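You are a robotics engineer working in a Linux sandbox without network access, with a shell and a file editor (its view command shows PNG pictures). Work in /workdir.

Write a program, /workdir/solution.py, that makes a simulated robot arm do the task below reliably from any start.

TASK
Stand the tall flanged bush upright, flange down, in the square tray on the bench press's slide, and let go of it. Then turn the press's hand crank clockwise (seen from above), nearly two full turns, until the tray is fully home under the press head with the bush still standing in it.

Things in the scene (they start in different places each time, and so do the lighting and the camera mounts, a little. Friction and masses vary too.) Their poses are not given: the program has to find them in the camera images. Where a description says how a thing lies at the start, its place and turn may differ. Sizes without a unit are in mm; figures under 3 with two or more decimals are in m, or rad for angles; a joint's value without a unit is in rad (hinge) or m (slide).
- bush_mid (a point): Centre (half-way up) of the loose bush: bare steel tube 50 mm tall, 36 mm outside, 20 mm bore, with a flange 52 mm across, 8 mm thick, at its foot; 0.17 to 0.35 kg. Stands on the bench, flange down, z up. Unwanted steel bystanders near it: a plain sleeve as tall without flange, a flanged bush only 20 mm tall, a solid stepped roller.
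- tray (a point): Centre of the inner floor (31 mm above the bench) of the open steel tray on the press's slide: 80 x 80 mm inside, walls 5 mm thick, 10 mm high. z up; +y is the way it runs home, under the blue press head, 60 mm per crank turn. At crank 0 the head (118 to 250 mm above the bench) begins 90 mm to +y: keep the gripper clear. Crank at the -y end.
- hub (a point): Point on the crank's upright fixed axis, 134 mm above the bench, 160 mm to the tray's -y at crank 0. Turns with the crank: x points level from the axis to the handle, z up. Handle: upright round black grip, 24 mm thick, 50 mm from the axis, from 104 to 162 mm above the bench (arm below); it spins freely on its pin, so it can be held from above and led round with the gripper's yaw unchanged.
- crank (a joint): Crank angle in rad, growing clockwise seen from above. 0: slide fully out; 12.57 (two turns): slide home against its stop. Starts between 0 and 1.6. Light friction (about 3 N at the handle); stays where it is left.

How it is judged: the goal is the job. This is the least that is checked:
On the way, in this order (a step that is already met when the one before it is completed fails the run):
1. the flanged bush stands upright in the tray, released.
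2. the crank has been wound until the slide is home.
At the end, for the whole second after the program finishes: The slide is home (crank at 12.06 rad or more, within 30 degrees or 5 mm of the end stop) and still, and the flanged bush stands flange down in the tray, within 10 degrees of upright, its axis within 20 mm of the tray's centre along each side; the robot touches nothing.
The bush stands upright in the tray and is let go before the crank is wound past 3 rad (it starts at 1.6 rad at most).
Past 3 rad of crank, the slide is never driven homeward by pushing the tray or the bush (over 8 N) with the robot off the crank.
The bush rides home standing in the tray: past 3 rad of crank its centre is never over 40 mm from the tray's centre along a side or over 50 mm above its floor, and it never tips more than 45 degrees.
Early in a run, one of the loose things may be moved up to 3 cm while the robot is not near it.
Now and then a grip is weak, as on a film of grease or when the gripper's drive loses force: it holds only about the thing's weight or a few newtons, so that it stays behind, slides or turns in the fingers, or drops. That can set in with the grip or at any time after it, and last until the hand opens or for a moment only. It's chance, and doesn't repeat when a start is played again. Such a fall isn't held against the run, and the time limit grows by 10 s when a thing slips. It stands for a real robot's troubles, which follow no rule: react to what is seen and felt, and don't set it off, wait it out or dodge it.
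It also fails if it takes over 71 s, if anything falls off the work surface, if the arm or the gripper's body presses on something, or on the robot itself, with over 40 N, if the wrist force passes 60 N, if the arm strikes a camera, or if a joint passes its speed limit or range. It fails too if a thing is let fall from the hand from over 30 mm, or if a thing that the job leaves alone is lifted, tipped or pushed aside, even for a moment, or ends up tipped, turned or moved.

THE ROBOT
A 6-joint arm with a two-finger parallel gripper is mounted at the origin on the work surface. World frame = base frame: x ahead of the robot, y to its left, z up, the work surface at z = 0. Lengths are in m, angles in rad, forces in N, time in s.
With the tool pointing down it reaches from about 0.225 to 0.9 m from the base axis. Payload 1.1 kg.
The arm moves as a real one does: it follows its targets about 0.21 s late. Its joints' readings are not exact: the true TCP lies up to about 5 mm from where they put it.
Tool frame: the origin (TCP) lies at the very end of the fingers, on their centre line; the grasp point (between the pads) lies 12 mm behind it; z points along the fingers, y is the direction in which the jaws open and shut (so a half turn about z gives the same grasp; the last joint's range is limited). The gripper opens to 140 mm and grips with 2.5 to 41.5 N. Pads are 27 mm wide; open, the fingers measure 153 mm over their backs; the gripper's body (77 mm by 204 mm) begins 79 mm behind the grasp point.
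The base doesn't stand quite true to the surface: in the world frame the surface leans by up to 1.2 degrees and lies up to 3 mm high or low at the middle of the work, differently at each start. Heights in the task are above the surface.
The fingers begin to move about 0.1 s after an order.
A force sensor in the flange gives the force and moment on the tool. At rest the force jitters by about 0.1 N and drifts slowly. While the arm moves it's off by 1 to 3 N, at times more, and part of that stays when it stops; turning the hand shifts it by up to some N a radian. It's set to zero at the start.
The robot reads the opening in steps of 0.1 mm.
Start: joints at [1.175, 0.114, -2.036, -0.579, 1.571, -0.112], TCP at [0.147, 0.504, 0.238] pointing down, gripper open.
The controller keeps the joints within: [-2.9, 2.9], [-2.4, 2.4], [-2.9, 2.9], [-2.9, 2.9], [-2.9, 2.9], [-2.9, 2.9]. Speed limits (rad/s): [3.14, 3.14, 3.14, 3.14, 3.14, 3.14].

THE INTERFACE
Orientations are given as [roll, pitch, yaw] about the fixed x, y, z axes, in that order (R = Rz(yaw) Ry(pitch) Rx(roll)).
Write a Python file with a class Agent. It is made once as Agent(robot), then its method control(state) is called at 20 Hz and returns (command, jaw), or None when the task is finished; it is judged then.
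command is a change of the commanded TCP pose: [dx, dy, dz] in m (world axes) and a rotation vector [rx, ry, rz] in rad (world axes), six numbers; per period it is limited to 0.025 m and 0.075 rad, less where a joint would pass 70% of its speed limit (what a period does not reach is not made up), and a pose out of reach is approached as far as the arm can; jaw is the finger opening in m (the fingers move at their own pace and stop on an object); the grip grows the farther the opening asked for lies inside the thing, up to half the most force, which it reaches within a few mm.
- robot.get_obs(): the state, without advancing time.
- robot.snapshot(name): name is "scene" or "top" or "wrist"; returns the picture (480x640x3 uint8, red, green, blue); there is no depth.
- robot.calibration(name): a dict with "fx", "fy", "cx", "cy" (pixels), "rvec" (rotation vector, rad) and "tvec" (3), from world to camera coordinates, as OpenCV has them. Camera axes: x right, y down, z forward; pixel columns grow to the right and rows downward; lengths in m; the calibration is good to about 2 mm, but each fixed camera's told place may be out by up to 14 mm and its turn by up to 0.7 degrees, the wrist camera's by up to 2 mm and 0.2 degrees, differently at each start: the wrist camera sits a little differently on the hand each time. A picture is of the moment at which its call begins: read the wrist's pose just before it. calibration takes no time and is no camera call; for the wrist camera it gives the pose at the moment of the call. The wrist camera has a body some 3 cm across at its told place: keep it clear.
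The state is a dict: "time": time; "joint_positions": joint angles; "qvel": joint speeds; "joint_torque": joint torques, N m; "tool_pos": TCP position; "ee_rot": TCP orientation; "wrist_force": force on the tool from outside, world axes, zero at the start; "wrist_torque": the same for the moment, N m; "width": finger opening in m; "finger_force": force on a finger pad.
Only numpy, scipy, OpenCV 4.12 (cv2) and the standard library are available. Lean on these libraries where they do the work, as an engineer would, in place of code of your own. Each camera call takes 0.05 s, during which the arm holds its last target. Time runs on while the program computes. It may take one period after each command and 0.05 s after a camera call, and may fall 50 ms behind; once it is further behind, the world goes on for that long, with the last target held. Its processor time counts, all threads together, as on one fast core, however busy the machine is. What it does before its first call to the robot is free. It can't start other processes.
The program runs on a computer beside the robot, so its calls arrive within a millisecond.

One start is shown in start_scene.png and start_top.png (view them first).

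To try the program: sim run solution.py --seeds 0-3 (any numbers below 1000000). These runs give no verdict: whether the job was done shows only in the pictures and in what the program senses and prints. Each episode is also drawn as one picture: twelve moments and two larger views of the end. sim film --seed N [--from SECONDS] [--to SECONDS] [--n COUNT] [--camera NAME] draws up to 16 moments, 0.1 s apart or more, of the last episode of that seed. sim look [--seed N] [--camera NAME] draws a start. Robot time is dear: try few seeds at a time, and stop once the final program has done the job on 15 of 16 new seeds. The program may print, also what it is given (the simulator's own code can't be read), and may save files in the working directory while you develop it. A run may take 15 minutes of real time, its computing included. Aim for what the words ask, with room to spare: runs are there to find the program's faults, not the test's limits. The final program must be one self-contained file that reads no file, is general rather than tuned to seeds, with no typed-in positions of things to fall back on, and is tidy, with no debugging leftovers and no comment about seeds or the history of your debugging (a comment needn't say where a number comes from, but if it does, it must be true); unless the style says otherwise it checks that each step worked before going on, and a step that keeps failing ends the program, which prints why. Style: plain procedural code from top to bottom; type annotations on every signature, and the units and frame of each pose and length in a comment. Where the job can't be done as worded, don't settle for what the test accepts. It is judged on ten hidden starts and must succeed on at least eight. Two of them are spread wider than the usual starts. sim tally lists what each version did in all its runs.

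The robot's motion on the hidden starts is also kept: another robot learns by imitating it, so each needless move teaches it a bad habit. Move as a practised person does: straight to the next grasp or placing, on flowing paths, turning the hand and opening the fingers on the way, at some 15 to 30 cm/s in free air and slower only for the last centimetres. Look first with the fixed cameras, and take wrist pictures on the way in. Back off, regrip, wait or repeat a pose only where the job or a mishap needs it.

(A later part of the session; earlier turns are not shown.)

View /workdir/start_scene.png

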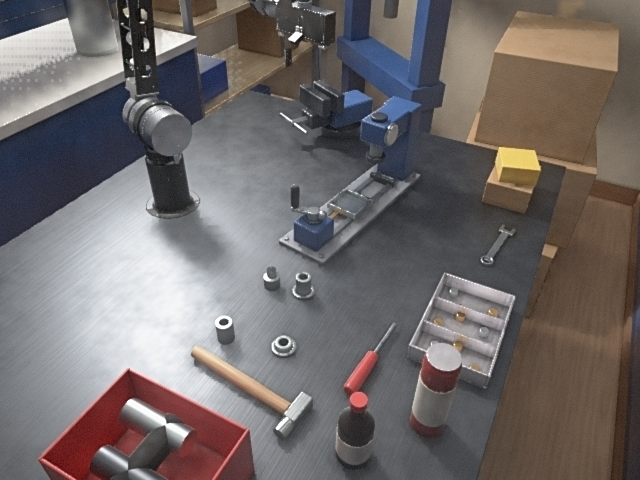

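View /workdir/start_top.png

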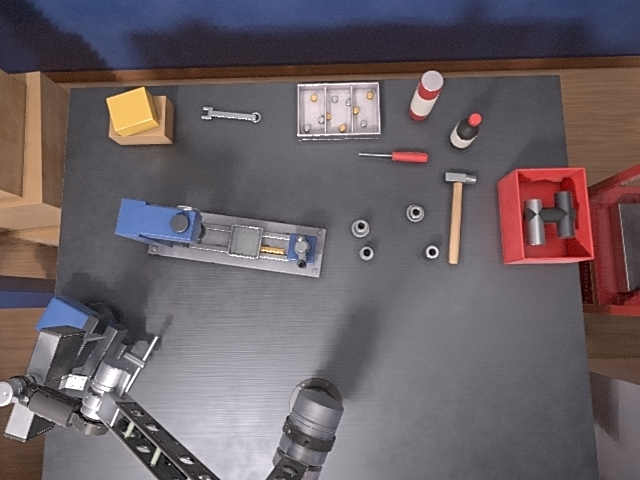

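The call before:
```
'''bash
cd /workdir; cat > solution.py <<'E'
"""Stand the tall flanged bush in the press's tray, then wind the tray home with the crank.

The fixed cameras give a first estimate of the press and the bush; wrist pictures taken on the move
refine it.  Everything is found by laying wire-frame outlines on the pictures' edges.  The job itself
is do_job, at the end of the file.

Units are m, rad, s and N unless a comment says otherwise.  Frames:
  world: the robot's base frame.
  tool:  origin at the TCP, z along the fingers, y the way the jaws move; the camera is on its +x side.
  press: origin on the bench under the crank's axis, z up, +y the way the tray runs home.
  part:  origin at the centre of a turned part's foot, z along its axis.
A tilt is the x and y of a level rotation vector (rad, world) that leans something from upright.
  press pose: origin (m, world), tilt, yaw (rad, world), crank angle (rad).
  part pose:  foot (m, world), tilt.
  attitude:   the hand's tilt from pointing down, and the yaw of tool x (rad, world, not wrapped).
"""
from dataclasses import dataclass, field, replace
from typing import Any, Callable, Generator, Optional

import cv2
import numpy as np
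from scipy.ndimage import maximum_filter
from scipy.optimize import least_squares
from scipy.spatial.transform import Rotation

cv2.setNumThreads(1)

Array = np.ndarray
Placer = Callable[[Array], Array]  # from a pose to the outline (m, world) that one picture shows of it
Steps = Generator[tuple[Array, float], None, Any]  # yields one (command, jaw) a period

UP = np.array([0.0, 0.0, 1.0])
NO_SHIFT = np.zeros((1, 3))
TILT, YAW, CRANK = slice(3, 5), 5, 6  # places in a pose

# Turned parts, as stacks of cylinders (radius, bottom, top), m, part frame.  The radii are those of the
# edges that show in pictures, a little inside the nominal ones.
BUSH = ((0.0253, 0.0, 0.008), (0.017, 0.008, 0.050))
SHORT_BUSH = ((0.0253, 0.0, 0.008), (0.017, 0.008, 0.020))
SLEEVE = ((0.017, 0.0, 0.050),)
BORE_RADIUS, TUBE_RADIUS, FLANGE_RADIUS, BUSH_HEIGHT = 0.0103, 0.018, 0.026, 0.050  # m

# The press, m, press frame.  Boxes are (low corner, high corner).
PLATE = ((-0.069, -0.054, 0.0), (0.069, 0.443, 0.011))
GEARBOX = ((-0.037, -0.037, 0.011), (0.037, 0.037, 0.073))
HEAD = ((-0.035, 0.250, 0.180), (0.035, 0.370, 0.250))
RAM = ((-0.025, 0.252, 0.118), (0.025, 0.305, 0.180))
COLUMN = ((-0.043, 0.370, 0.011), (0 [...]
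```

    along: Array  # each point's distance from the start, m
    limits: Array  # speed allowed at each point, m/s
    done: float = 0.0  # m


def look(arm: Arm, camera: str = "wrist") -> View:
    """Take a picture."""
    hand = arm.robot.get_obs() if camera == "wrist" else None
    calibration = arm.robot.calibration(camera)
    return make_view(arm.robot.snapshot(camera), calibration, hand)


def would_see(arm: Arm, points: Array) -> bool:
    """Whether all points (m, world) are now well inside the wrist picture, above the hand's body."""
    spots = pixels(camera_matrix(arm.robot.calibration("wrist")), points)
    return bool(np.all((spots > [45, 45]) & (spots < [595, 375])))


def tell(arm: Arm, position: Array, attitude: Array) -> Steps:
    """Spend one period commanding a TCP position (m, world) and an attitude, as far as a period allows."""
    step, swing = position - arm.target, attitude - arm.attitude
    step = step * min(1.0, 0.0245 / (np.linalg.norm(step) + 1e-12))
    swing = swing * min(1.0, 0.07 / (np.linalg.norm(swing[:2]) + abs(swing[2]) + 1e-12))
    turn = hand_turn(arm.attitude + swing) * hand_turn(arm.attitude).inv()
    arm.target, arm.attitude, arm.told_at = arm.target + step, arm.attitude + swing, arm.robot.get_obs()["time"]
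    yield np.r_[step, turn.as_rotvec()], arm.jaw


def hold(arm: Arm, duration: float = PERIOD) -> Steps:
    """Keep the target for a duration (s)."""
    arm.velocity = np.zeros(3)
    for _ in range(round(duration / PERIOD)):
        yield from tell(arm, arm.target, arm.attitude)


def halt(arm: Arm) -> Steps:
    """Take the target back to where the TCP is, so that the hand stops pressing."""
    arm.velocity = np.zeros(3)
    yield from tell(arm, arm.state["tool_pos"], arm.attitude)


def plan(arm: Arm, waypoints: list[Array], attitude: Array, rounding: float = 0.05, straight: tuple = (0.0, 0.0)) -> Route:
    """A route on from the present target by waypoints (m, world), its corners cut by up to rounding (m).
    The hand turns to attitude on the way, except on the straight lengths (m) at the start and the end."""
    lead = [arm.target + 0.1 * arm.velocity] if np.linalg.norm(arm.velocity) > 0.03 else []
    corners = np.array([arm.target, *lead, *waypoints])
    share = np.linspace(0, 1, 25)[:, None]
    pieces = [corners[:1]]
    for before, corner, after in zip(corners, corners[1:], corners[2:]):
        entry, leave = (corner + (end - corner) * min(0.5, rounding / (np.linalg.norm(end - corner) + 1e-9))
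                        for end in (before, after))
        pieces.append((1 - share) ** 2 * entry + 2 * share * (1 - share) * corner + share ** 2 * leave)
    path = np.concatenate(pieces + [corners[-1:]])
    lengths = np.r_[0, np.cumsum(np.linalg.norm(np.diff(path, axis=0), axis=1) + 1e-6)]
    along = np.linspace(0, lengths[-1], max(5, int(lengths[-1] / 0.003)))
    points = np.stack([np.interp(along, lengths, axis) for axis in path.T], 1)
    first, last = np.minimum(straight, 0.4 * along[-1])
    attitudes = arm.attitude + np.outer(np.interp(along, [first, along[-1] - last], [0, 1]), attitude - arm.attitude)
    curvature = np.linalg.norm(np.gradient(np.gradient(points, along, axis=0), along, axis=0), axis=1)
    twist = np.linalg.norm(np.gradient(attitudes, along, axis=0), axis=1)  # rad/m
    limits = np.minimum(np.clip(np.sqrt(1.2 * ACCELERATION / (curvature + 1e-6)), 0.08, CRUISE), TURN_RATE / (twist + 1e-6))
    limits[-1] = 0.0
    braking = 2 * ACCELERATION * along
    limits = np.sqrt(np.maximum(np.minimum.accumulate((limits ** 2 + braking)[::-1])[::-1] - braking, 0))
    return Route(points, attitudes, along, limits)


def remaining(route: Route) -> float:
    """Distance (m) still to be commanded."""
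    return float(route.along[-1] - route.done)


def bend(route: Route, end: Array, straight: float) -> None:
    """Ease what is left of a route over to a new end (m, world), before its last straight (m)."""
    share = np.clip((route.along - route.done) / max(remaining(route) - straight, min(0.02, remaining(route)), 1e-6), 0, 1)
    route.points += np.outer(share ** 2 * (3 - 2 * share), end - route.points[-1])


def first_clear(routes: list[Route], loaded: bool, points: Array, margin: float = MARGIN) -> Route:
    """The first route that keeps a margin (m) from points (m, world) between its ends, else the clearest."""
    gaps = []
    for route in routes:
        inner = slice(12, -12, 4) if len(route.along) > 30 else slice(None)
        gaps.append(clearance(route.points[inner], route.attitudes[inner], loaded, points).min())
        if gaps[-1] >= margin:
            return route
    return routes[int(np.argmax(np.array(gaps) > max(gaps) - 0.002))]


def advance(arm: Arm, route: Route) -> Steps:
    """Go on along a route for one period, making up for one that a picture took."""
    time = np.clip(arm.robot.get_obs()["time"] - arm.told_at, PERIOD, 2 * PERIOD)
    speed = np.linalg.norm(arm.velocity)
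    allowed = np.interp(route.done + 0.5 * speed * time, route.along, route.limits)
    speed = min(speed + ACCELERATION * time, max(allowed, min(CREEP, route.limits.max())))
    route.done = min(route.done + speed * time, route.along[-1])
    here, behind, attitude = (np.array([np.interp(route.done - back, route.along, axis) for axis in table.T])
                              for table, back in ((route.points, 0), (route.points, 0.002), (route.attitudes, 0)))
    arm.velocity = (here - behind) / (np.linalg.norm(here - behind) + 1e-9) * speed * (remaining(route) > 0)
    yield from tell(arm, here, attitude)


def follow(arm: Arm, route: Route) -> Steps:
    """Go to a route's end."""
    while remaining(route) > 0:
        yield from advance(arm, route)


def settle(arm: Arm, within: float) -> Steps:
    """Hold until the TCP is within a distance (m) of its target, for half a second at most."""
    until = arm.state["time"] + 0.5
    while np.linalg.norm(arm.state["tool_pos"] - arm.target) > within and arm.state["time"] < until:
        yield from hold(arm)


def grips(arm: Arm, radius: float) -> bool:
    """Whether the closed fingers are stopped by a round thing of this radius (m)."""
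    return abs(arm.state["width"] - 2 * radius) < 0.006


def close_on(arm: Arm, radius: float) -> Steps:
    """Close the fingers on a round thing of this radius (m); returns whether they stop on it."""
    arm.jaw = 2 * radius - SQUEEZE
    until = arm.state["time"] + 1.0
    free_forces = [arm.state["wrist_force"]]
    while arm.state["time"] < until:
        before = arm.state["width"]
        yield from hold(arm)
        if arm.state["width"] > 2 * radius + 0.02:
            free_forces.append(arm.state["wrist_force"])
        if arm.state["width"] < 2 * radius + 0.004 and before - arm.state["width"] < 0.0005:
            break
    arm.free_force = np.median(free_forces, 0)
    return grips(arm, radius)


def let_go(arm: Arm, opening: float = OPENING) -> Steps:
    """Open the fingers to an opening (m), holding still until they are off what they held."""
    free = min(arm.state["width"] + 0.004, opening - 0.002)  # m
    arm.jaw = opening
    until = arm.state["time"] + 1.5
    while arm.state["width"] < free:
        if arm.state["time"] > until:
            raise Failure("the fingers do not open")
        yield from hold(arm)


def set_down(arm: Arm, depth: float) -> Steps:
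    """Creep down with the bush, by depth (m) at most, until it is felt to touch."""
    lowest = arm.target[2] - depth  # m, world
    forces = [arm.state["wrist_force"][2]]
    arm.velocity = np.zeros(3)
    while grips(arm, TUBE_RADIUS) and arm.target[2] > lowest and forces[-1] - np.median(forces[-8:]) < 3.0:
        yield from tell(arm, arm.target - CREEP * PERIOD * UP, arm.attitude)
        forces.append(arm.state["wrist_force"][2])
    yield from tell(arm, np.r_[arm.target[:2], arm.state["tool_pos"][2]], arm.attitude)


# ---------------------------------------------------------------- fetching the bush

def mid_yaw(point: Array) -> float:
    """The hand's yaw (rad, world) that has the last joint mid-range when the TCP is at point (m, world)."""
    return float(np.arctan2(point[1], point[0]) - 0.06 / np.hypot(point[0], point[1]))  # the wrist is 0.06 m off the arm's plane


def standing_grasps(arm: Arm, scene: Scene) -> tuple[Array, Array, Array]:
    """Grasps along the bush's axis: TCP positions (m, world), attitudes, and costs for the turning they need."""
    end = scene.bush[:3] + leaning(scene.bush[TILT]) @ UP * BUSH_GRIP
    at_tray = press_attitude(scene.press)[2]
    yaws = at_tray + np.radians(np.arange(-80, 100, 10))
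    yaws = yaws[np.abs(yaws - mid_yaw(end)) < LAST_JOINT_RANGE]
    attitudes = np.c_[np.tile(scene.bush[TILT], (len(yaws), 1)), yaws]
    return np.tile(end, (len(yaws), 1)), attitudes, np.abs(yaws - arm.attitude[2]) + 1.2 * np.abs(yaws - at_tray)


def lying_grasps(scene: Scene) -> tuple[Array, Array, Array]:
    """Grasps across the lying bush's tube, with the camera on the flange's side: TCP positions (m, world),
    attitudes, and costs that favour leaning the hand towards the tube's end and a deep hold."""
    axis = leaning(scene.bush[TILT]) @ UP
    middle, heading = scene.bush[:3] + 0.03 * axis, np.arctan2(axis[1], axis[0])
    yaw = mid_yaw(middle) + np.clip((heading - mid_yaw(middle)) % (2 * np.pi) - np.pi, -LAST_JOINT_RANGE, LAST_JOINT_RANGE)
    options = [(lean, height) for lean in (0.45, 0.3, 0.15, 0.0) for height in (0.004, 0.008)]  # rad, m
    attitudes = np.array([np.r_[tilt_towards(heading, lean), yaw] for lean, _ in options])
    ends = middle + np.outer([height for _, height in options], UP) + hand_turn(attitudes).apply(0.012 * UP)
    return ends, attitudes, np.array([100 * height - 3 * lean for lean, height in options])


def choose_grasp(arm: Arm, scene: Scene) -> tuple[Array, Array, float]:
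    """The grasp that is clear of the bush's neighbours at least cost: TCP position (m, world), attitude
    and clearance (m)."""
    ends, attitudes, costs = lying_grasps(scene) if bush_lean(scene) > LYING else standing_grasps(arm, scene)
    points = obstacles(scene)
    gaps = np.minimum(clearance(ends, attitudes, False, points), clearance(ends + 0.03 * UP, attitudes, False, points))
    best = np.argmin(costs + 200 * np.maximum(MARGIN - gaps, 0))
    return ends[best], attitudes[best], float(gaps[best])


def routes_to_bush(arm: Arm, scene: Scene, by: list[Array]) -> list[Route]:
    """Routes by waypoints (m, world) and along the fingers to the grasp, from low to high."""
    end, attitude, _ = choose_grasp(arm, scene)
    back = -hand_turn(attitude).apply(UP)
    heights = (0.1, 0.135, 0.175, 0.215, 0.265)  # m
    if np.linalg.norm(np.cross(arm.target - end, back)) < 0.02:
        heights = (0.7 * np.linalg.norm(arm.target - end),)
    return [plan(arm, by + [end + height * back, end], attitude, 0.15 if by else max(height - 0.055, 0.02), (0.0, 0.06))
            for height in heights]


def route_to_bush(arm: Arm, scene: Scene) -> Route:
    """The lowest clear route to the grasp."""
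    return first_clear(routes_to_bush(arm, scene, []), False, obstacles(scene))


def pass_the_press(arm: Arm, scene: Scene) -> Steps:
    """Set out for the bush on a path that passes the press, and measure the press on the way."""
    start, goal = to_press(scene.press, arm.target), to_press(scene.press, scene.bush[:3])
    abreast = np.interp(0.22, [goal[1], start[1]], [goal[0], start[0]])  # m, press x of the straight line by the head
    beside = from_press(scene.press, [np.clip(abreast, -0.17, 0.17), 0.22, 0.275])
    ways = [[beside], [beside + 0.05 * UP], [np.r_[arm.target[:2], beside[2] + 0.05], beside + 0.05 * UP]]
    points = obstacles(scene)
    head = points[points[:, 2] > scene.press[2] + HANDLE_TOP + 0.01]
    route = first_clear([first_clear(routes_to_bush(arm, scene, by), False, points) for by in ways], False, head, 0.04)
    arm.jaw = OPENING
    next_look = 0.0
    while remaining(route) > 0.22 and len(scene.press_views) < 2:
        landmarks = np.array([tray_centre(scene.press), from_press(scene.press, CAP[1] * UP)])
        past_head = to_press(scene.press, arm.state["tool_pos"])[1] < 0.22
        if past_head and arm.state["time"] >= next_look and would_see(arm, landmarks):
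            next_look = arm.state["time"] + 0.35
            if update_press(scene, look(arm)):
                route = route_to_bush(arm, scene)
        yield from advance(arm, route)
    if not scene.press_views:
        viewpoint = from_press(scene.press, [0, 0.1, 0.27])
        yield from follow(arm, plan(arm, [np.r_[arm.target[:2], viewpoint[2]], viewpoint], press_attitude(scene.press)))
        yield from settle(arm, 0.01)
        if not update_press(scene, look(arm)):
            raise Failure("the wrist camera does not show the press")


def take_bush(arm: Arm, scene: Scene) -> Steps:
    """Go down on the bush, steered by wrist pictures, and grip it; returns whether it is held."""
    update = update_standing if bush_lean(scene) < UPRIGHT else update_fallen
    route = route_to_bush(arm, scene)
    seen, next_look, give_up = False, 0.0, np.inf
    forces = [arm.state["wrist_force"]]
    while remaining(route) > 0:
        middle = scene.bush[:3] + leaning(scene.bush[TILT]) @ UP * BUSH_HEIGHT / 2
        if 0.06 < remaining(route) < 0.3 and arm.state["time"] >= next_look and would_see(arm, middle):
            next_look = arm.state["time"] + 0.3
            if update(scene, look(arm)):
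                seen = True
                end, attitude, _ = choose_grasp(arm, scene)
                turned = np.linalg.norm(attitude - route.attitudes[-1]) > 0.2
                if np.linalg.norm(end - route.points[-1]) > 0.012 or turned or remaining(route) > 0.17:
                    route = route_to_bush(arm, scene)
                else:
                    bend(route, end, 0.05)
        forces.append(arm.state["wrist_force"])
        if arm.state["time"] > give_up and not seen or np.linalg.norm(forces[-1] - np.median(forces[-12:], 0)) > 12:
            yield from halt(arm)
            return False
        if seen or remaining(route) > 0.11:
            yield from advance(arm, route)
        else:
            give_up = min(give_up, arm.state["time"] + 1.2)
            yield from hold(arm)
    yield from settle(arm, 0.011)
    return (yield from close_on(arm, TUBE_RADIUS))


# ---------------------------------------------------------------- when the bush gets away

def lose_track(arm: Arm, scene: Scene) -> None:
    """Note that the bush is somewhere under the hand."""
    scene.bush, scene.bush_views = np.r_[on_bench(scene.press, arm.state["tool_pos"]), 0, 0], []


def find_again(arm: Arm, scene: Scene) -> Steps:
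    """Open, rise and look for the bush round the place where it was last known, higher up each time."""
    yield from let_go(arm)
    centre = on_bench(scene.press, scene.bush[:3])
    for height in (0.13, 0.2, 0.29):  # m, the TCP above the bench
        viewpoint = on_bench(scene.press, arm.target) + height * UP
        arm.velocity = np.zeros(3)
        yield from follow(arm, plan(arm, [viewpoint], arm.attitude * UP, straight=(0.04, 0.0)))
        yield from settle(arm, 0.005)
        view = look(arm)
        scene.bush, scene.bush_views = np.r_[centre, 0, 0], []
        if update_standing(scene, view):
            return
        score, scene.bush = find_fallen(view, scene.press, centre, scene.bystanders)
        scene.bush_views = [view]
        if score > 0.36 and update_fallen(scene, look(arm)):
            return
    raise Failure("the bush is not to be found")


def rests_in_tray(scene: Scene) -> bool:
    """Whether the bush, as last seen, stands on the tray's floor."""
    offset = np.abs((scene.bush[:3] - tray_centre(scene.press)) @ press_axes(scene.press))  # m, press frame
    return bool(bush_lean(scene) < UPRIGHT and np.all(offset < [0.016, 0.016, 0.007]))


def free_heading(arm: Arm, scene: Scene, radius: float) -> float:
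    """The heading from the base (rad, world) along which the bench is bare from radius (m) outwards,
    for the length of a hand that leans over it."""
    busy = cv2.blur((np.linalg.norm(scene.top.grain, axis=2) > 0.75).astype(np.float32), (7, 7))
    patch = np.array(np.meshgrid(np.arange(-0.08, 0.33, 0.015), np.arange(-0.13, 0.14, 0.015), [0.0])).reshape(3, -1).T
    headings = np.radians(np.arange(-100, 30, 5))
    patches = np.array([(patch + [radius, 0, 0]) @ spin(heading).T for heading in headings])  # m, world
    clutter = sample(busy, pixels(scene.top.matrix, patches)).mean(1)
    known = obstacles(scene)[:, :2]
    blocked = [np.any(np.all(np.abs(known @ spin(heading)[:2, :2] - [radius + 0.12, 0]) < [0.2, 0.13], 1)) for heading in headings]
    detour = np.abs(headings - np.arctan2(arm.target[1], arm.target[0]))
    return float(headings[np.argmin(np.array(blocked) + clutter + 0.01 * detour)])


def stand_up(arm: Arm, scene: Scene) -> Steps:
    """Take the bush, gripped lying, to bare bench, lean the hand over until the bush is nearly upright
    and let it settle on its flange."""
    radius = 0.33  # m from the base
    grip = hand_turn(arm.attitude).inv()
    foot = grip.apply(scene.bush[:3] - arm.state["tool_pos"]) * [1, 0, 1]  # m, tool frame; the jaws centre it
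    axis = grip.apply(leaning(scene.bush[TILT]) @ UP)
    askew = np.arctan2(-axis[0], -axis[2])  # rad between the bush's axis and the hand's
    lean = min(askew, 1.08)  # rad, as far as the camera stays off the bench
    heading = free_heading(arm, scene, radius)
    attitude = np.r_[tilt_towards(heading, lean), heading]
    place = on_bench(scene.press, spin(heading) @ [radius, 0, 0])
    end = place + (FLANGE_RADIUS * np.sin(askew - lean) + 0.012) * UP - hand_turn(attitude).apply(foot)
    rise, over = on_bench(scene.press, arm.target), on_bench(scene.press, end)
    routes = [plan(arm, [rise + height * UP, over + height * UP, end + 0.07 * UP], attitude * UP, 0.06, (height, 0.05))
              for height in (0.12, 0.16, 0.22, 0.3)]
    for route in (first_clear(routes, True, obstacles(scene), 0.03), None):
        route = route or plan(arm, [end], attitude, straight=(0.0, 0.02))
        while remaining(route) > 0:
            if not grips(arm, TUBE_RADIUS):
                return lose_track(arm, scene)
            yield from advance(arm, route)
    yield from settle(arm, 0.005)
    yield from set_down(arm, 0.03)
    yield from let_go(arm, OPENING + 0.015)
    yield from hold(arm, 0.3)
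    scene.bush, scene.bush_views = np.r_[place, 0, 0], []
    back = arm.target - hand_turn(attitude).apply(0.04 * UP) + 0.03 * UP
    yield from follow(arm, plan(arm, [back, place + 0.13 * UP], attitude * UP, straight=(0.02, 0.0)))


# ---------------------------------------------------------------- standing the bush in the tray

def route_to_tray(arm: Arm, scene: Scene, end: Array) -> Route:
    """The shortest clear route for the bush round or over the crank to end (m, world); low ones first."""
    press = scene.press
    routes = []
    for height in np.array([0.075, 0.105, 0.19]) + BUSH_GRIP:  # m, the TCP above the bench
        rise, over = (on_bench(press, point) + height * UP for point in (arm.target, end))
        bypasses = [[(0.11, 0.0)], [(0.14, -0.02)], [(0.18, -0.04)], [(0.115, -0.09), (0.115, 0.07)]]  # m, press frame
        ways = [[]] + [[from_press(press, [side * x, y, height]) for x, y in by] for by in bypasses for side in (-1, 1)]
        routes += sorted((plan(arm, [rise, *by, over, end], press_attitude(press), 0.07, (0.04, 0.1)) for by in ways), key=remaining)
    return first_clear(routes, True, obstacles(scene))


def sag(arm: Arm) -> float:
    """How far (m) the bush hangs below its proper place in the fingers, by a wrist picture."""
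    pose = np.r_[arm.robot.get_obs()["tool_pos"] - BUSH_GRIP * UP, arm.attitude[:2]]
    shifts = (level_grid(0.005, 0.001) - np.outer(np.arange(0, 0.032, 0.001), UP)[:, None]).reshape(-1, 3)
    score, found = seek_part(look(arm), BUSH, pose, shifts)
    return float(pose[2] - found[2]) if score > 0.22 else 0.015


def carry_to_tray(arm: Arm, scene: Scene) -> Steps:
    """Carry the bush to the tray, higher if it slides in the fingers, and set it down; returns whether it
    was still in the hand by then."""
    end = tray_centre(scene.press) + (BUSH_GRIP + 0.004) * UP
    route = route_to_tray(arm, scene, end)
    for distance in (remaining(route) - 0.11, 0.09, 0.0):  # m before the end: two looks at the grip, then the end
        while remaining(route) > max(distance, 0.0):
            if not grips(arm, TUBE_RADIUS):
                lose_track(arm, scene)
                return False
            yield from advance(arm, route)
        if distance > 0:
            bend(route, end + sag(arm) * UP, remaining(route) - 0.05)
    yield from set_down(arm, arm.target[2] - end[2] + 0.018)
    lose_track(arm, scene)
    return grips(arm, TUBE_RADIUS)


def route_to_handle(arm: Arm, scene: Scene) -> Route:
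    """A route off the bush in the tray that brings the open fingers along the press to either side of the handle."""
    end = handle_grip(scene.press)
    off_bush = np.r_[arm.target[:2], max(arm.target[2], tray_centre(scene.press)[2] + 0.085)]
    in_line = end + press_axes(scene.press) @ [0, 0.06, 0.012]
    return plan(arm, [off_bush, in_line, end], press_attitude(scene.press), 0.04)


def load_tray(arm: Arm, scene: Scene) -> Steps:
    """Stand the bush in the tray and let go; if it gets away, find it and take it again.  Returns the
    route to the handle, which the hand is by then on."""
    for _ in range(6):
        held = yield from take_bush(arm, scene)
        if held and bush_lean(scene) > LYING:
            print("the bush has fallen over: standing it up")
            yield from stand_up(arm, scene)
        elif held and (yield from carry_to_tray(arm, scene)):
            yield from let_go(arm)
            route = route_to_handle(arm, scene)
            while remaining(route) > 0 and arm.state["tool_pos"][2] < tray_centre(scene.press)[2] + 0.055:
                yield from advance(arm, route)
            if stands_in_tray(look(arm), scene.press):
                return route
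            print("the bush does not stand in the tray")
        else:
            print("the bush is not in the hand")
        yield from find_again(arm, scene)
        if rests_in_tray(scene):
            return route_to_handle(arm, scene)
    raise Failure("the bush could not be stood in the tray")


# ---------------------------------------------------------------- winding the crank

def take_handle(arm: Arm, scene: Scene, route: Route) -> Steps:
    """Follow a route to the handle, measure the crank on the way in and grip; returns whether it is held."""
    for distance in (0.085, 0.035):  # m before the handle
        while remaining(route) > distance:
            yield from advance(arm, route)
        if update_press(scene, look(arm)):
            bend(route, handle_grip(scene.press), 0.02)
    yield from follow(arm, route)
    yield from settle(arm, 0.007)
    return (yield from close_on(arm, HANDLE_RADIUS))


def wind(arm: Arm, press: Array) -> Steps:
    """Lead the handle round until the slide is felt to meet its stop, or the handle binds or gets away.
    The circle gives way to the force on the hand.  Keeps the press pose's crank angle up to date."""
    axes = press_axes(press)
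    centre = arm.state["tool_pos"] - axes @ crank_axes(press[CRANK]) @ [CRANK_RADIUS, 0, 0]  # of the TCP's circle, m, world
    led, rate = press[CRANK], 0.0  # the target's crank angle (rad) and its rate (rad/s)
    while grips(arm, HANDLE_RADIUS) and led < CRANK_HOME + 0.4:
        x, y, _ = (arm.state["tool_pos"] - centre) @ axes @ crank_axes(press[CRANK])
        press[CRANK] -= np.arctan2(y, x)
        backward = axes @ crank_axes(press[CRANK]) @ [0, 1, 0]
        force = arm.state["wrist_force"] - arm.free_force  # N, world
        if force @ backward > (8.5 if press[CRANK] > CRANK_HOME - 0.3 else 16.0) or np.linalg.norm(force) > 36:
            break
        centre = centre + 0.00035 * PERIOD * (force - 4.0 * backward)  # m/s per N, beyond the crank's own friction
        to_go = max(CRANK_HOME - 0.08 - led - rate * PERIOD, 0)
        rate = min(rate + 8.0 * PERIOD, WIND_RATE, np.sqrt(FEEL_RATE ** 2 + 2 * 6.0 * to_go))  # 8 and 6 rad/s^2
        led += rate * PERIOD
        ahead = CRANK_RADIUS * rate * ARM_EASING  # m along the tangent, or the lag would shrink the circle
        yield from tell(arm, centre + axes @ crank_axes(led) @ [CRANK_RADIUS, -ahead, 0], arm.attitude)
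    yield from halt(arm)


def leave_handle(arm: Arm, scene: Scene) -> Steps:
    """Let go, rise above the handle and read the crank's angle from a wrist picture."""
    if arm.state["width"] > 2 * HANDLE_RADIUS - 0.006:
        yield from let_go(arm)
    above = on_bench(scene.press, arm.target) + (HANDLE_TOP + 0.028) * UP
    yield from follow(arm, plan(arm, [above], arm.attitude))
    yield from settle(arm, 0.012)
    yield from let_go(arm)
    view = look(arm)
    scene.press[CRANK] = find_crank([view], [scene.press], scene.press[CRANK] + np.arange(-2.0, 0.6, 0.06))
    scene.press_views = [view]
    if not update_press(scene, view):
        raise Failure("the wrist camera does not show the crank")


def wind_home(arm: Arm, scene: Scene, route: Route) -> Steps:
    """Take the handle by a route and wind the slide home; if it is seen to be short, take it again."""
    for _ in range(5):
        if (yield from take_handle(arm, scene, route)):
            yield from wind(arm, scene.press)
        yield from leave_handle(arm, scene)
        if scene.press[CRANK] > CRANK_HOME - 0.15:
            return
        print(f"the crank is only at {scene.press[CRANK]:.2f} rad: taking the handle again")
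        end = handle_grip(scene.press)
        route = plan(arm, [np.r_[end[:2], arm.target[2]], end], arm.attitude, 0.015)
    raise Failure("the slide could not be wound home")


# ---------------------------------------------------------------- the job

def do_job(arm: Arm) -> Steps:
    """The whole job."""
    scene = survey(look(arm, "top"), look(arm, "scene"))
    yield from pass_the_press(arm, scene)
    route = yield from load_tray(arm, scene)
    yield from wind_home(arm, scene, route)
    if not stands_in_tray(look(arm, "scene"), np.r_[scene.side_press[:CRANK], scene.press[CRANK]]):
        raise Failure("the slide is home, but the scene camera does not show the bush standing in the tray")
    print(f"done: the bush stands in the tray and the crank is at {scene.press[CRANK]:.2f} rad")


class Agent:
    """Runs the job, one command a period."""

    def __init__(self, robot: Any) -> None:
        state = robot.get_obs()
        self.arm = Arm(robot, state, np.array(state["tool_pos"]), state["ee_rot"][2] * UP, state["width"])
        self.steps = do_job(self.arm)

    def control(self, state: dict) -> Optional[tuple[Array, float]]:
        """The next (command, jaw), or None when the job is over."""
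        self.arm.state = state
        try:
            return next(self.steps, None)
        except Failure as failure:
            print(f"giving up: {failure}")
            return None
E
sed -i "s/s.arm.turn.as_euler('xyz')/s.arm.attitude.copy()/" devtail.py
sed -i "s#k=len.*#k=int(time.time()*1000)%10**9#; s/g%02d/h%d/; /print/d; /if k<2/d" grab.py; sim run grab.py --seeds 100-147 | tail -1; ls d/h* | wc -l
cat > u.py <<'E'
import pickle,time,glob,sys
from solution import *
np.set_printoptions(precision=3,suppress=True,linewidth=200)
def draw(v,ol,s=3,im=None,col=(0,255,0)):
    if im is None: im=cv2.resize(v.image[:,:,::-1],None,fx=s,fy=s,interpolation=cv2.INTER_CUBIC)
    for u in pixels(v.matrix,ol[:,0]): cv2.circle(im,tuple(np.rint((u+.5)*s-.5).astype(int)),1,col,-1)
    return im
def views(P): return [make_view(q[3],q[2],q[1] if q[0]=='wrist' else None) for q in P]
def starts():
    for f in sorted(glob.glob('d/[gh]*.pkl')):
        d=pickle.load(open(f,'rb'));yield f,make_view(d['top'],d['cal_top'],None),make_view(d['scene'],d['cal_scene'],None)
    for f in sorted(glob.glob('d/r_*.pkl')+glob.glob('d/drop/*')):
        yield (f,*views(pickle.load(open(f,'rb'))[0][:2]))
E
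cat > t7.py <<'E'
from u import *
ims=[]
for f,top,sc in starts():
    t=time.process_time()
    try: s=survey(top,sc)
    except Failure as e: print(f,e);continue
    t=time.process_time()-t
    b=(s.side_press-s.press)[:3];sh=level_grid(.02,.0015)
    m=[sum(seek_part(v,BUSH,np.r_[x+e,0,0],sh)[0] for v,e in((top,0),(sc,b))) for x in [s.bush[:3]]+s.bystanders]
    q=find_press(sc)
    print(f[-14:],s.press[[0,1,5,6]],'%.2f %.2f alt %.2f'%(press_match(top,s.press),press_match(sc,s.side_press),press_match(sc,q)),s.bush[:2],'%.2f next %.2f n%d near %.3f t%.2f'%(m[0],max(m[1:]),len(m),min(np.linalg.norm(x-s.bush[:3]) for x in s.bystanders),t))
    c=pixels(sc.matrix,seek_part(sc,BUSH,shifted(s.bush,b),sh)[1][:3]+.025*UP).astype(int);ims.append(cv2.resize(sc.image[c[1]-24:c[1]+24,c[0]-24:c[0]+24,::-1],(120,120),interpolation=2))
while len(ims)%14: ims.append(ims[0]*0)
cv2.imwrite('pics/m.png',np.vstack([np.hstack(ims[i:i+14]) for i in range(0,len(ims),14)]))
E
python3 t7.py
```

View /workdir/pics/m.png

```text
48 run
48
d/g00.pkl [0.605 0.123 0.225 0.3  ] 0.58 0.51 alt 0.43 [ 0.432 -0.19 ] 1.50 next 1.02 n4 near 0.118 t0.12
d/g01.pkl [ 0.445  0.088 -0.203  0.6  ] 0.58 0.44 alt 0.45 [ 0.612 -0.254] 1.47 next 0.97 n4 near 0.083 t0.11
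d/g02.pkl [0.434 0.017 0.038 1.1  ] 0.63 0.47 alt 0.47 [ 0.444 -0.107] 1.48 next 1.02 n4 near 0.084 t0.11
d/g03.pkl [ 0.562  0.094 -0.248  0.5  ] 0.62 0.56 alt 0.48 [ 0.559 -0.035] 1.39 next 1.05 n4 near 0.121 t0.11
d/g04.pkl [ 0.534 -0.046 -0.117  1.   ] 0.58 0.49 alt 0.60 [ 0.678 -0.194] 1.32 next 1.05 n4 near 0.116 t0.11
d/g05.pkl [ 0.52   0.083 -0.049  1.3  ] 0.60 0.39 alt 0.38 [ 0.406 -0.269] 1.51 next 1.01 n4 near 0.132 t0.11
d/g06.pkl [ 0.596 -0.066 -0.218  0.3  ] 0.58 0.41 alt 0.40 [ 0.435 -0.047] 1.45 next 0.97 n4 near 0.162 t0.11
d/g07.pkl [ 0.475 -0.087 -0.133  1.   ] 0.59 0.51 alt 0.53 [ 0.464 -0.3  ] 1.51 next 1.13 n4 near 0.080 t0.11
d/g08.pkl [0.604 0.064 0.136 0.5  ] 0.56 0.57 alt 0.47 [ 0.512 -0.123] 1.35 next 1.05 n4 near 0.086 t0.11
d/g09.pkl [0.554 0.058 0.143 0.9  ] 0.63 0.49 alt 0.48 [ 0.404 -0.337] 1.48 next 1.08 n4 near 0.129 t0.11
d/g10.pkl [ 0.521  0.021 -0.178  0.2  ] 0.57 0.53 alt 0.43 [ 0.529 -0.131] 1.49 next 1.06 n4 near 0.112 t0.11
d/g11.pkl [ 0.467 -0.042 -0.23   1.3  ] 0.59 0.59 alt 0.57 [ 0.492 -0.206] 1.52 next 1.10 n4 near 0.105 t0.11
h222747135.pkl [0.449 0.039 0.183 1.4  ] 0.63 0.45 alt 0.44 [ 0.373 -0.245] 1.54 next 1.02 n4 near 0.114 t0.12
h222747147.pkl [0.522 0.008 0.05  1.   ] 0.61 0.54 alt 0.56 [ 0.544 -0.172] 1.53 next 1.08 n4 near 0.095 t0.13
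h222747160.pkl [ 0.537  0.135 -0.094  0.9  ] 0.60 0.41 alt 0.45 [ 0.494 -0.127] 1.40 next 1.11 n4 near 0.083 t0.13
h222747234.pkl [ 0.558 -0.103 -0.226  1.2  ] 0.58 0.51 alt 0.52 [ 0.546 -0.337] 1.49 next 1.03 n4 near 0.128 t0.14
h222750308.pkl [ 0.489 -0.064 -0.029  0.8  ] 0.57 0.48 alt 0.52 [ 0.602 -0.188] 1.44 next 1.10 n4 near 0.116 t0.14
h222750329.pkl [ 0.578  0.09  -0.004  1.   ] 0.62 0.42 alt 0.43 [ 0.539 -0.239] 1.38 next 0.99 n4 near 0.090 t0.13
h222750366.pkl [ 0.613 -0.064 -0.18   1.2  ] 0.58 0.51 alt 0.51 [ 0.552 -0.216] 1.39 next 1.05 n4 near 0.072 t0.14
h222750560.pkl [ 0.564 -0.097  0.12   0.2  ] 0.63 0.45 alt 0.37 [ 0.502 -0.283] 1.55 next 1.05 n4 near 0.089 t0.13
h222753399.pkl [ 0.512  0.085 -0.077  1.   ] 0.66 0.43 alt 0.44 [ 0.465 -0.082] 1.40 next 1.03 n4 near 0.160 t0.12
h222753631.pkl [ 0.509 -0.062  0.005  1.1  ] 0.60 0.51 alt 0.51 [ 0.483 -0.251] 1.41 next 0.98 n4 near 0.097 t0.12
h222753632.pkl [ 0.491  0.107 -0.075  0.9  ] 0.60 0.47 alt 0.51 [ 0.513 -0.078] 1.51 next 1.07 n4 near 0.145 t0.12
h222753930.pkl [ 0.606 -0.105  0.076  1.1  ] 0.59 0.55 alt 0.53 [ 0.421 -0.212] 1.51 next 1.03 n4 near 0.078 t0.12
h222756634.pkl [ 0.504  0.092 -0.238  1.5  ] 0.61 0.47 alt 0.48 [ 0.562 -0.145] 1.36 next 1.05 n4 near 0.105 t0.11
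h222756997.pkl [0.501 0.062 0.164 1.1  ] 0.66 0.44 alt 0.48 [ 0.659 -0.221] 1.32 next 0.97 n4 near 0.124 t0.11
h222757015.pkl [0.665 0.06  0.049 0.3  ] 0.55 0.38 alt 0.39 [ 0.565 -0.082] 1.43 next 0.96 n4 near 0.098 t0.12
h222757028.pkl [0.638 0.085 0.107 1.5  ] 0.61 0.46 alt 0.49 [ 0.563 -0.275] 1.50 next 1.07 n4 near 0.081 t0.12
h222760225.pkl [ 0.443  0.048 -0.077  0.1  ] 0.62 0.37 alt 0.35 [ 0.474 -0.208] 1.41 next 1.11 n4 near 0.099 t0.12
h222760360.pkl [0.551 0.003 0.219 1.   ] 0.56 0.53 alt 0.58 [ 0.304 -0.329] 1.50 next 1.03 n4 near 0.196 t0.13
h222760534.pkl [ 0.583 -0.006 -0.147  1.3  ] 0.57 0.54 alt 0.52 [ 0.446 -0.127] 1.50 next 1.07 n4 near 0.140 t0.13
h222760545.pkl [ 0.462  0.101 -0.181  0.3  ] 0.58 0.47 alt 0.45 [ 0.534 -0.026] 1.40 next 1.13 n4 near 0.168 t0.13
h222763625.pkl [0.492 0.057 0.083 0.2  ] 0.59 0.44 alt 0.43 [ 0.54  -0.089] 1.49 next 1.04 n4 near 0.110 t0.13
h222763971.pkl [ 0.45  -0.071  0.034  1.   ] 0.60 0.47 alt 0.47 [ 0.475 -0.264] 1.47 next 0.94 n4 near 0.088 t0.13
h222764001.pkl [ 0.442  0.008 -0.148  1.2  ] 0.66 0.44 alt 0.42 [ 0.537 -0.101] 1.38 next 1.03 n4 near 0.092 t0.13
h222764229.pkl [ 0.496 -0.058 -0.149  0.2  ] 0.54 0.49 alt 0.42 [ 0.353 -0.217] 1.48 next 0.99 n4 near 0.101 t0.13
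h222766987.pkl [0.681 0.007 0.119 0.1  ] 0.61 0.46 alt 0.47 [ 0.573 -0.385] 1.44 next 1.11 n4 near 0.121 t0.12
h222767252.pkl [ 0.558  0.103 -0.156  1.   ] 0.59 0.56 alt 0.57 [ 0.647 -0.17 ] 1.38 next 1.04 n4 near 0.136 t0.12
h222767394.pkl [0.601 0.153 0.25  0.8  ] 0.58 0.43 alt 0.48 [ 0.686 -0.087] 1.27 next 1.05 n4 near 0.245 t0.12
h222767601.pkl [0.577 0.061 0.204 0.6  ] 0.56 0.48 alt 0.45 [ 0.586 -0.332] 1.51 next 1.03 n4 near 0.133 t0.12
h222770154.pkl [ 0.435  0.095 -0.04   0.   ] 0.59 0.49 alt 0.47 [ 0.429 -0.197] 1.51 next 1.04 n5 near 0.085 t0.13
h222770504.pkl [ 0.535 -0.068  0.209  1.   ] 0.56 0.54 alt 0.57 [ 0.416 -0.362] 1.39 next 1.08 n4 near 0.171 t0.13
h222770763.pkl [ 0.466  0.086 -0.049  1.2  ] 0.60 0.51 alt 0.47 [ 0.463 -0.12 ] 1.62 next 1.09 n4 near 0.095 t0.13
h222771042.pkl [ 0.593 -0.085 -0.171  0.7  ] 0.59 0.55 alt 0.51 [ 0.62  -0.264] 1.52 next 1.09 n4 near 0.135 t0.12
h222773308.pkl [0.647 0.01  0.192 1.5  ] 0.63 0.55 alt 0.47 [ 0.575 -0.145] 1.47 next 1.09 n4 near 0.139 t0.12
h222773877.pkl [0.659 0.119 0.035 0.1  ] 0.53 0.39 alt 0.40 [ 0.693 -0.043] 1.44 next 1.11 n4 near 0.248 t0.12
h222774037.pkl [0.561 0.058 0.137 0.2  ] 0.64 0.48 alt 0.46 [ 0.454 -0.296] 1.42 next 0.99 n4 near 0.106 t0.12
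h222774817.pkl [0.564 0.063 0.253 1.   ] 0.47 0.35 alt 0.24 [ 0.539 -0.138] 1.21 next 1.00 n4 near 0.077 t0.12
h222776555.pkl [ 0.587  0.004 -0.062  1.   ] 0.58 0.46 alt 0.47 [ 0.632 -0.202] 1.50 next 1.02 n4 near 0.077 t0.12
h222777236.pkl [0.451 0.091 0.064 1.   ] 0.63 0.46 alt 0.46 [ 0.356 -0.281] 1.39 next 1.00 n4 near 0.152 t0.13
h222777642.pkl [0.562 0.037 0.224 1.1  ] 0.58 0.55 alt 0.54 [ 0.521 -0.365] 1.52 next 1.02 n4 near 0.086 t0.13
h222778437.pkl [ 0.563  0.031 -0.211  0.3  ] 0.47 0.44 alt 0.37 [ 0.41  -0.307] 1.44 next 0.99 n4 near 0.156 t0.13
h222779995.pkl [ 0.574  0.05  -0.128  0.4  ] 0.55 0.45 alt 0.38 [ 0.614 -0.208] 1.46 next 1.13 n4 near 0.107 t0.12
h222780900.pkl [ 0.502  0.076 -0.161  1.6  ] 0.60 0.54 alt 0.56 [ 0.491 -0.392] 1.54 next 1.05 n4 near 0.123 t0.12
h222781300.pkl [0.561 0.048 0.223 0.2  ] 0.51 0.36 alt 0.37 [ 0.616 -0.176] 1.52 next 1.11 n4 near 0.079 t0.13
h222781901.pkl [0.605 0.004 0.074 0.6  ] 0.56 0.49 alt 0.49 [ 0.443 -0.19 ] 1.43 next 1.15 n4 near 0.075 t0.13
h222783425.pkl [ 0.455 -0.09  -0.197  1.   ] 0.62 0.53 alt 0.54 [ 0.533 -0.221] 1.47 next 1.05 n4 near 0.088 t0.12
h222784509.pkl [ 0.523  0.069 -0.145  1.   ] 0.61 0.42 alt 0.45 [ 0.659 -0.044] 1.49 next 1.04 n4 near 0.217 t0.13
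h222784671.pkl [ 0.606 -0.098 -0.068  0.7  ] 0.57 0.42 alt 0.39 [ 0.453 -0.039] 1.44 next 0.99 n4 near 0.217 t0.13
h222785027.pkl [0.623 0.124 0.028 0.2  ] 0.62 0.49 alt 0.44 [ 0.467 -0.371] 1.35 next 1.05 n4 near 0.079 t0.13
222284_936.pkl [0.458 0.027 0.072 0.6  ] 0.62 0.42 alt 0.36 [ 0.597 -0.152] 1.42 next 1.06 n4 near 0.119 t0.13
222285_118.pkl [ 0.451 -0.04   0.018  0.6  ] 0.64 0.46 alt 0.48 [ 0.503 -0.22 ] 1.52 next 1.01 n4 near 0.083 t0.12
222286_650.pkl [ 0.618 -0.047 -0.205  1.5  ] 0.58 0.45 alt 0.45 [ 0.466 -0.297] 1.43 next 0.98 n4 near 0.083 t0.13
222286_827.pkl [ 0.531 -0.057 -0.202  1.   ] 0.58 0.48 alt 0.48 [ 0.467 -0.246] 1.34 next 0.98 n4 near 0.081 t0.13
222299_936.pkl [0.629 0.036 0.001 0.2  ] 0.61 0.59 alt 0.49 [ 0.44  -0.275] 1.46 next 1.09 n5 near 0.117 t0.13
9222301_37.pkl [ 0.484 -0.107 -0.056  0.5  ] 0.63 0.41 alt 0.38 [ 0.595 -0.268] 1.41 next 0.96 n4 near 0.082 t0.13
222301_811.pkl [ 0.542 -0.047 -0.084  1.2  ] 0.61 0.48 alt 0.43 [ 0.54  -0.197] 1.43 next 1.15 n4 near 0.087 t0.14
222302_749.pkl [ 0.539 -0.036  0.098  0.6  ] 0.57 0.43 alt 0.41 [ 0.359 -0.265] 1.47 next 1.01 n4 near 0.143 t0.14
222023_315.pkl [0.434 0.017 0.038 1.1  ] 0.63 0.47 alt 0.47 [ 0.444 -0.107] 1.48 next 1.02 n4 near 0.084 t0.13
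222123_315.pkl [0.434 0.017 0.038 1.1  ] 0.63 0.47 alt 0.47 [ 0.444 -0.107] 1.48 next 1.02 n4 near 0.084 t0.13
222184_315.pkl [0.434 0.017 0.038 1.1  ] 0.63 0.47 alt 0.47 [ 0.444 -0.107] 1.48 next 1.02 n4 near 0.084 t0.12
222187_473.pkl [ 0.534 -0.046 -0.117  1.   ] 0.58 0.49 alt 0.60 [ 0.678 -0.194] 1.32 next 1.05 n4 near 0.116 t0.12
222227_315.pkl [0.434 0.017 0.038 1.1  ] 0.63 0.47 alt 0.47 [ 0.444 -0.107] 1.48 next 1.02 n4 near 0.084 t0.12
9222228_28.pkl [ 0.52   0.083 -0.049  1.3  ] 0.60 0.39 alt 0.38 [ 0.406 -0.269] 1.51 next 1.01 n4 near 0.132 t0.13
222410_828.pkl [ 0.636  0.061 -0.019  0.   ] 0.57 0.41 alt 0.45 [ 0.476 -0.363] 1.52 next 1.06 n4 near 0.127 t0.14
222413_228.pkl [ 0.6   -0.047 -0.121  0.9  ] 0.55 0.41 alt 0.46 [ 0.367 -0.236] 1.47 next 1.08 n4 near 0.141 t0.13
222413_504.pkl [ 0.537 -0.078 -0.09   0.1  ] 0.59 0.61 alt 0.44 [ 0.347 -0.314] 1.49 next 1.04 n4 near 0.232 t0.13
222416_588.pkl [ 0.479 -0.048  0.054  0.9  ] 0.62 0.41 alt 0.49 [ 0.478 -0.325] 1.42 next 1.10 n4 near 0.074 t0.12
222420_610.pkl [0.553 0.087 0.109 0.1  ] 0.53 0.29 alt 0.29 [ 0.445 -0.081] 1.01 next 0.80 n4 near 0.099 t0.13
222430_946.pkl [0.413 0.057 0.081 0.7  ] 0.59 0.33 alt 0.35 [ 0.464 -0.08 ] 1.31 next 0.95 n4 near 0.097 t0.12
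222435_278.pkl [ 0.474 -0.05   0.229  0.9  ] 0.57 0.48 alt 0.51 [ 0.53  -0.404] 1.52 next 1.12 n4 near 0.106 t0.13
222436_631.pkl [ 0.421 -0.014 -0.045  0.5  ] 0.60 0.41 alt 0.36 [ 0.422 -0.178] 1.35 next 0.94 n4 near 0.134 t0.13
222440_602.pkl [0.609 0.001 0.171 1.2  ] 0.54 0.45 alt 0.48 [ 0.509 -0.155] 1.37 next 1.06 n4 near 0.073 t0.13
222442_458.pkl [ 0.637 -0.058  0.072  0.4  ] 0.65 0.34 alt 0.38 [ 0.513 -0.198] 1.43 next 1.01 n4 near 0.078 t0.13
222449_966.pkl [ 0.509  0.033 -0.094  1.2  ] 0.61 0.43 alt 0.40 [ 0.628 -0.145] 1.42 next 1.04 n4 near 0.140 t0.13
222459_842.pkl [ 0.538 -0.043 -0.22   1.3  ] 0.51 0.61 alt 0.53 [ 0.515 -0.349] 1.49 next 1.06 n4 near 0.125 t0.13
```

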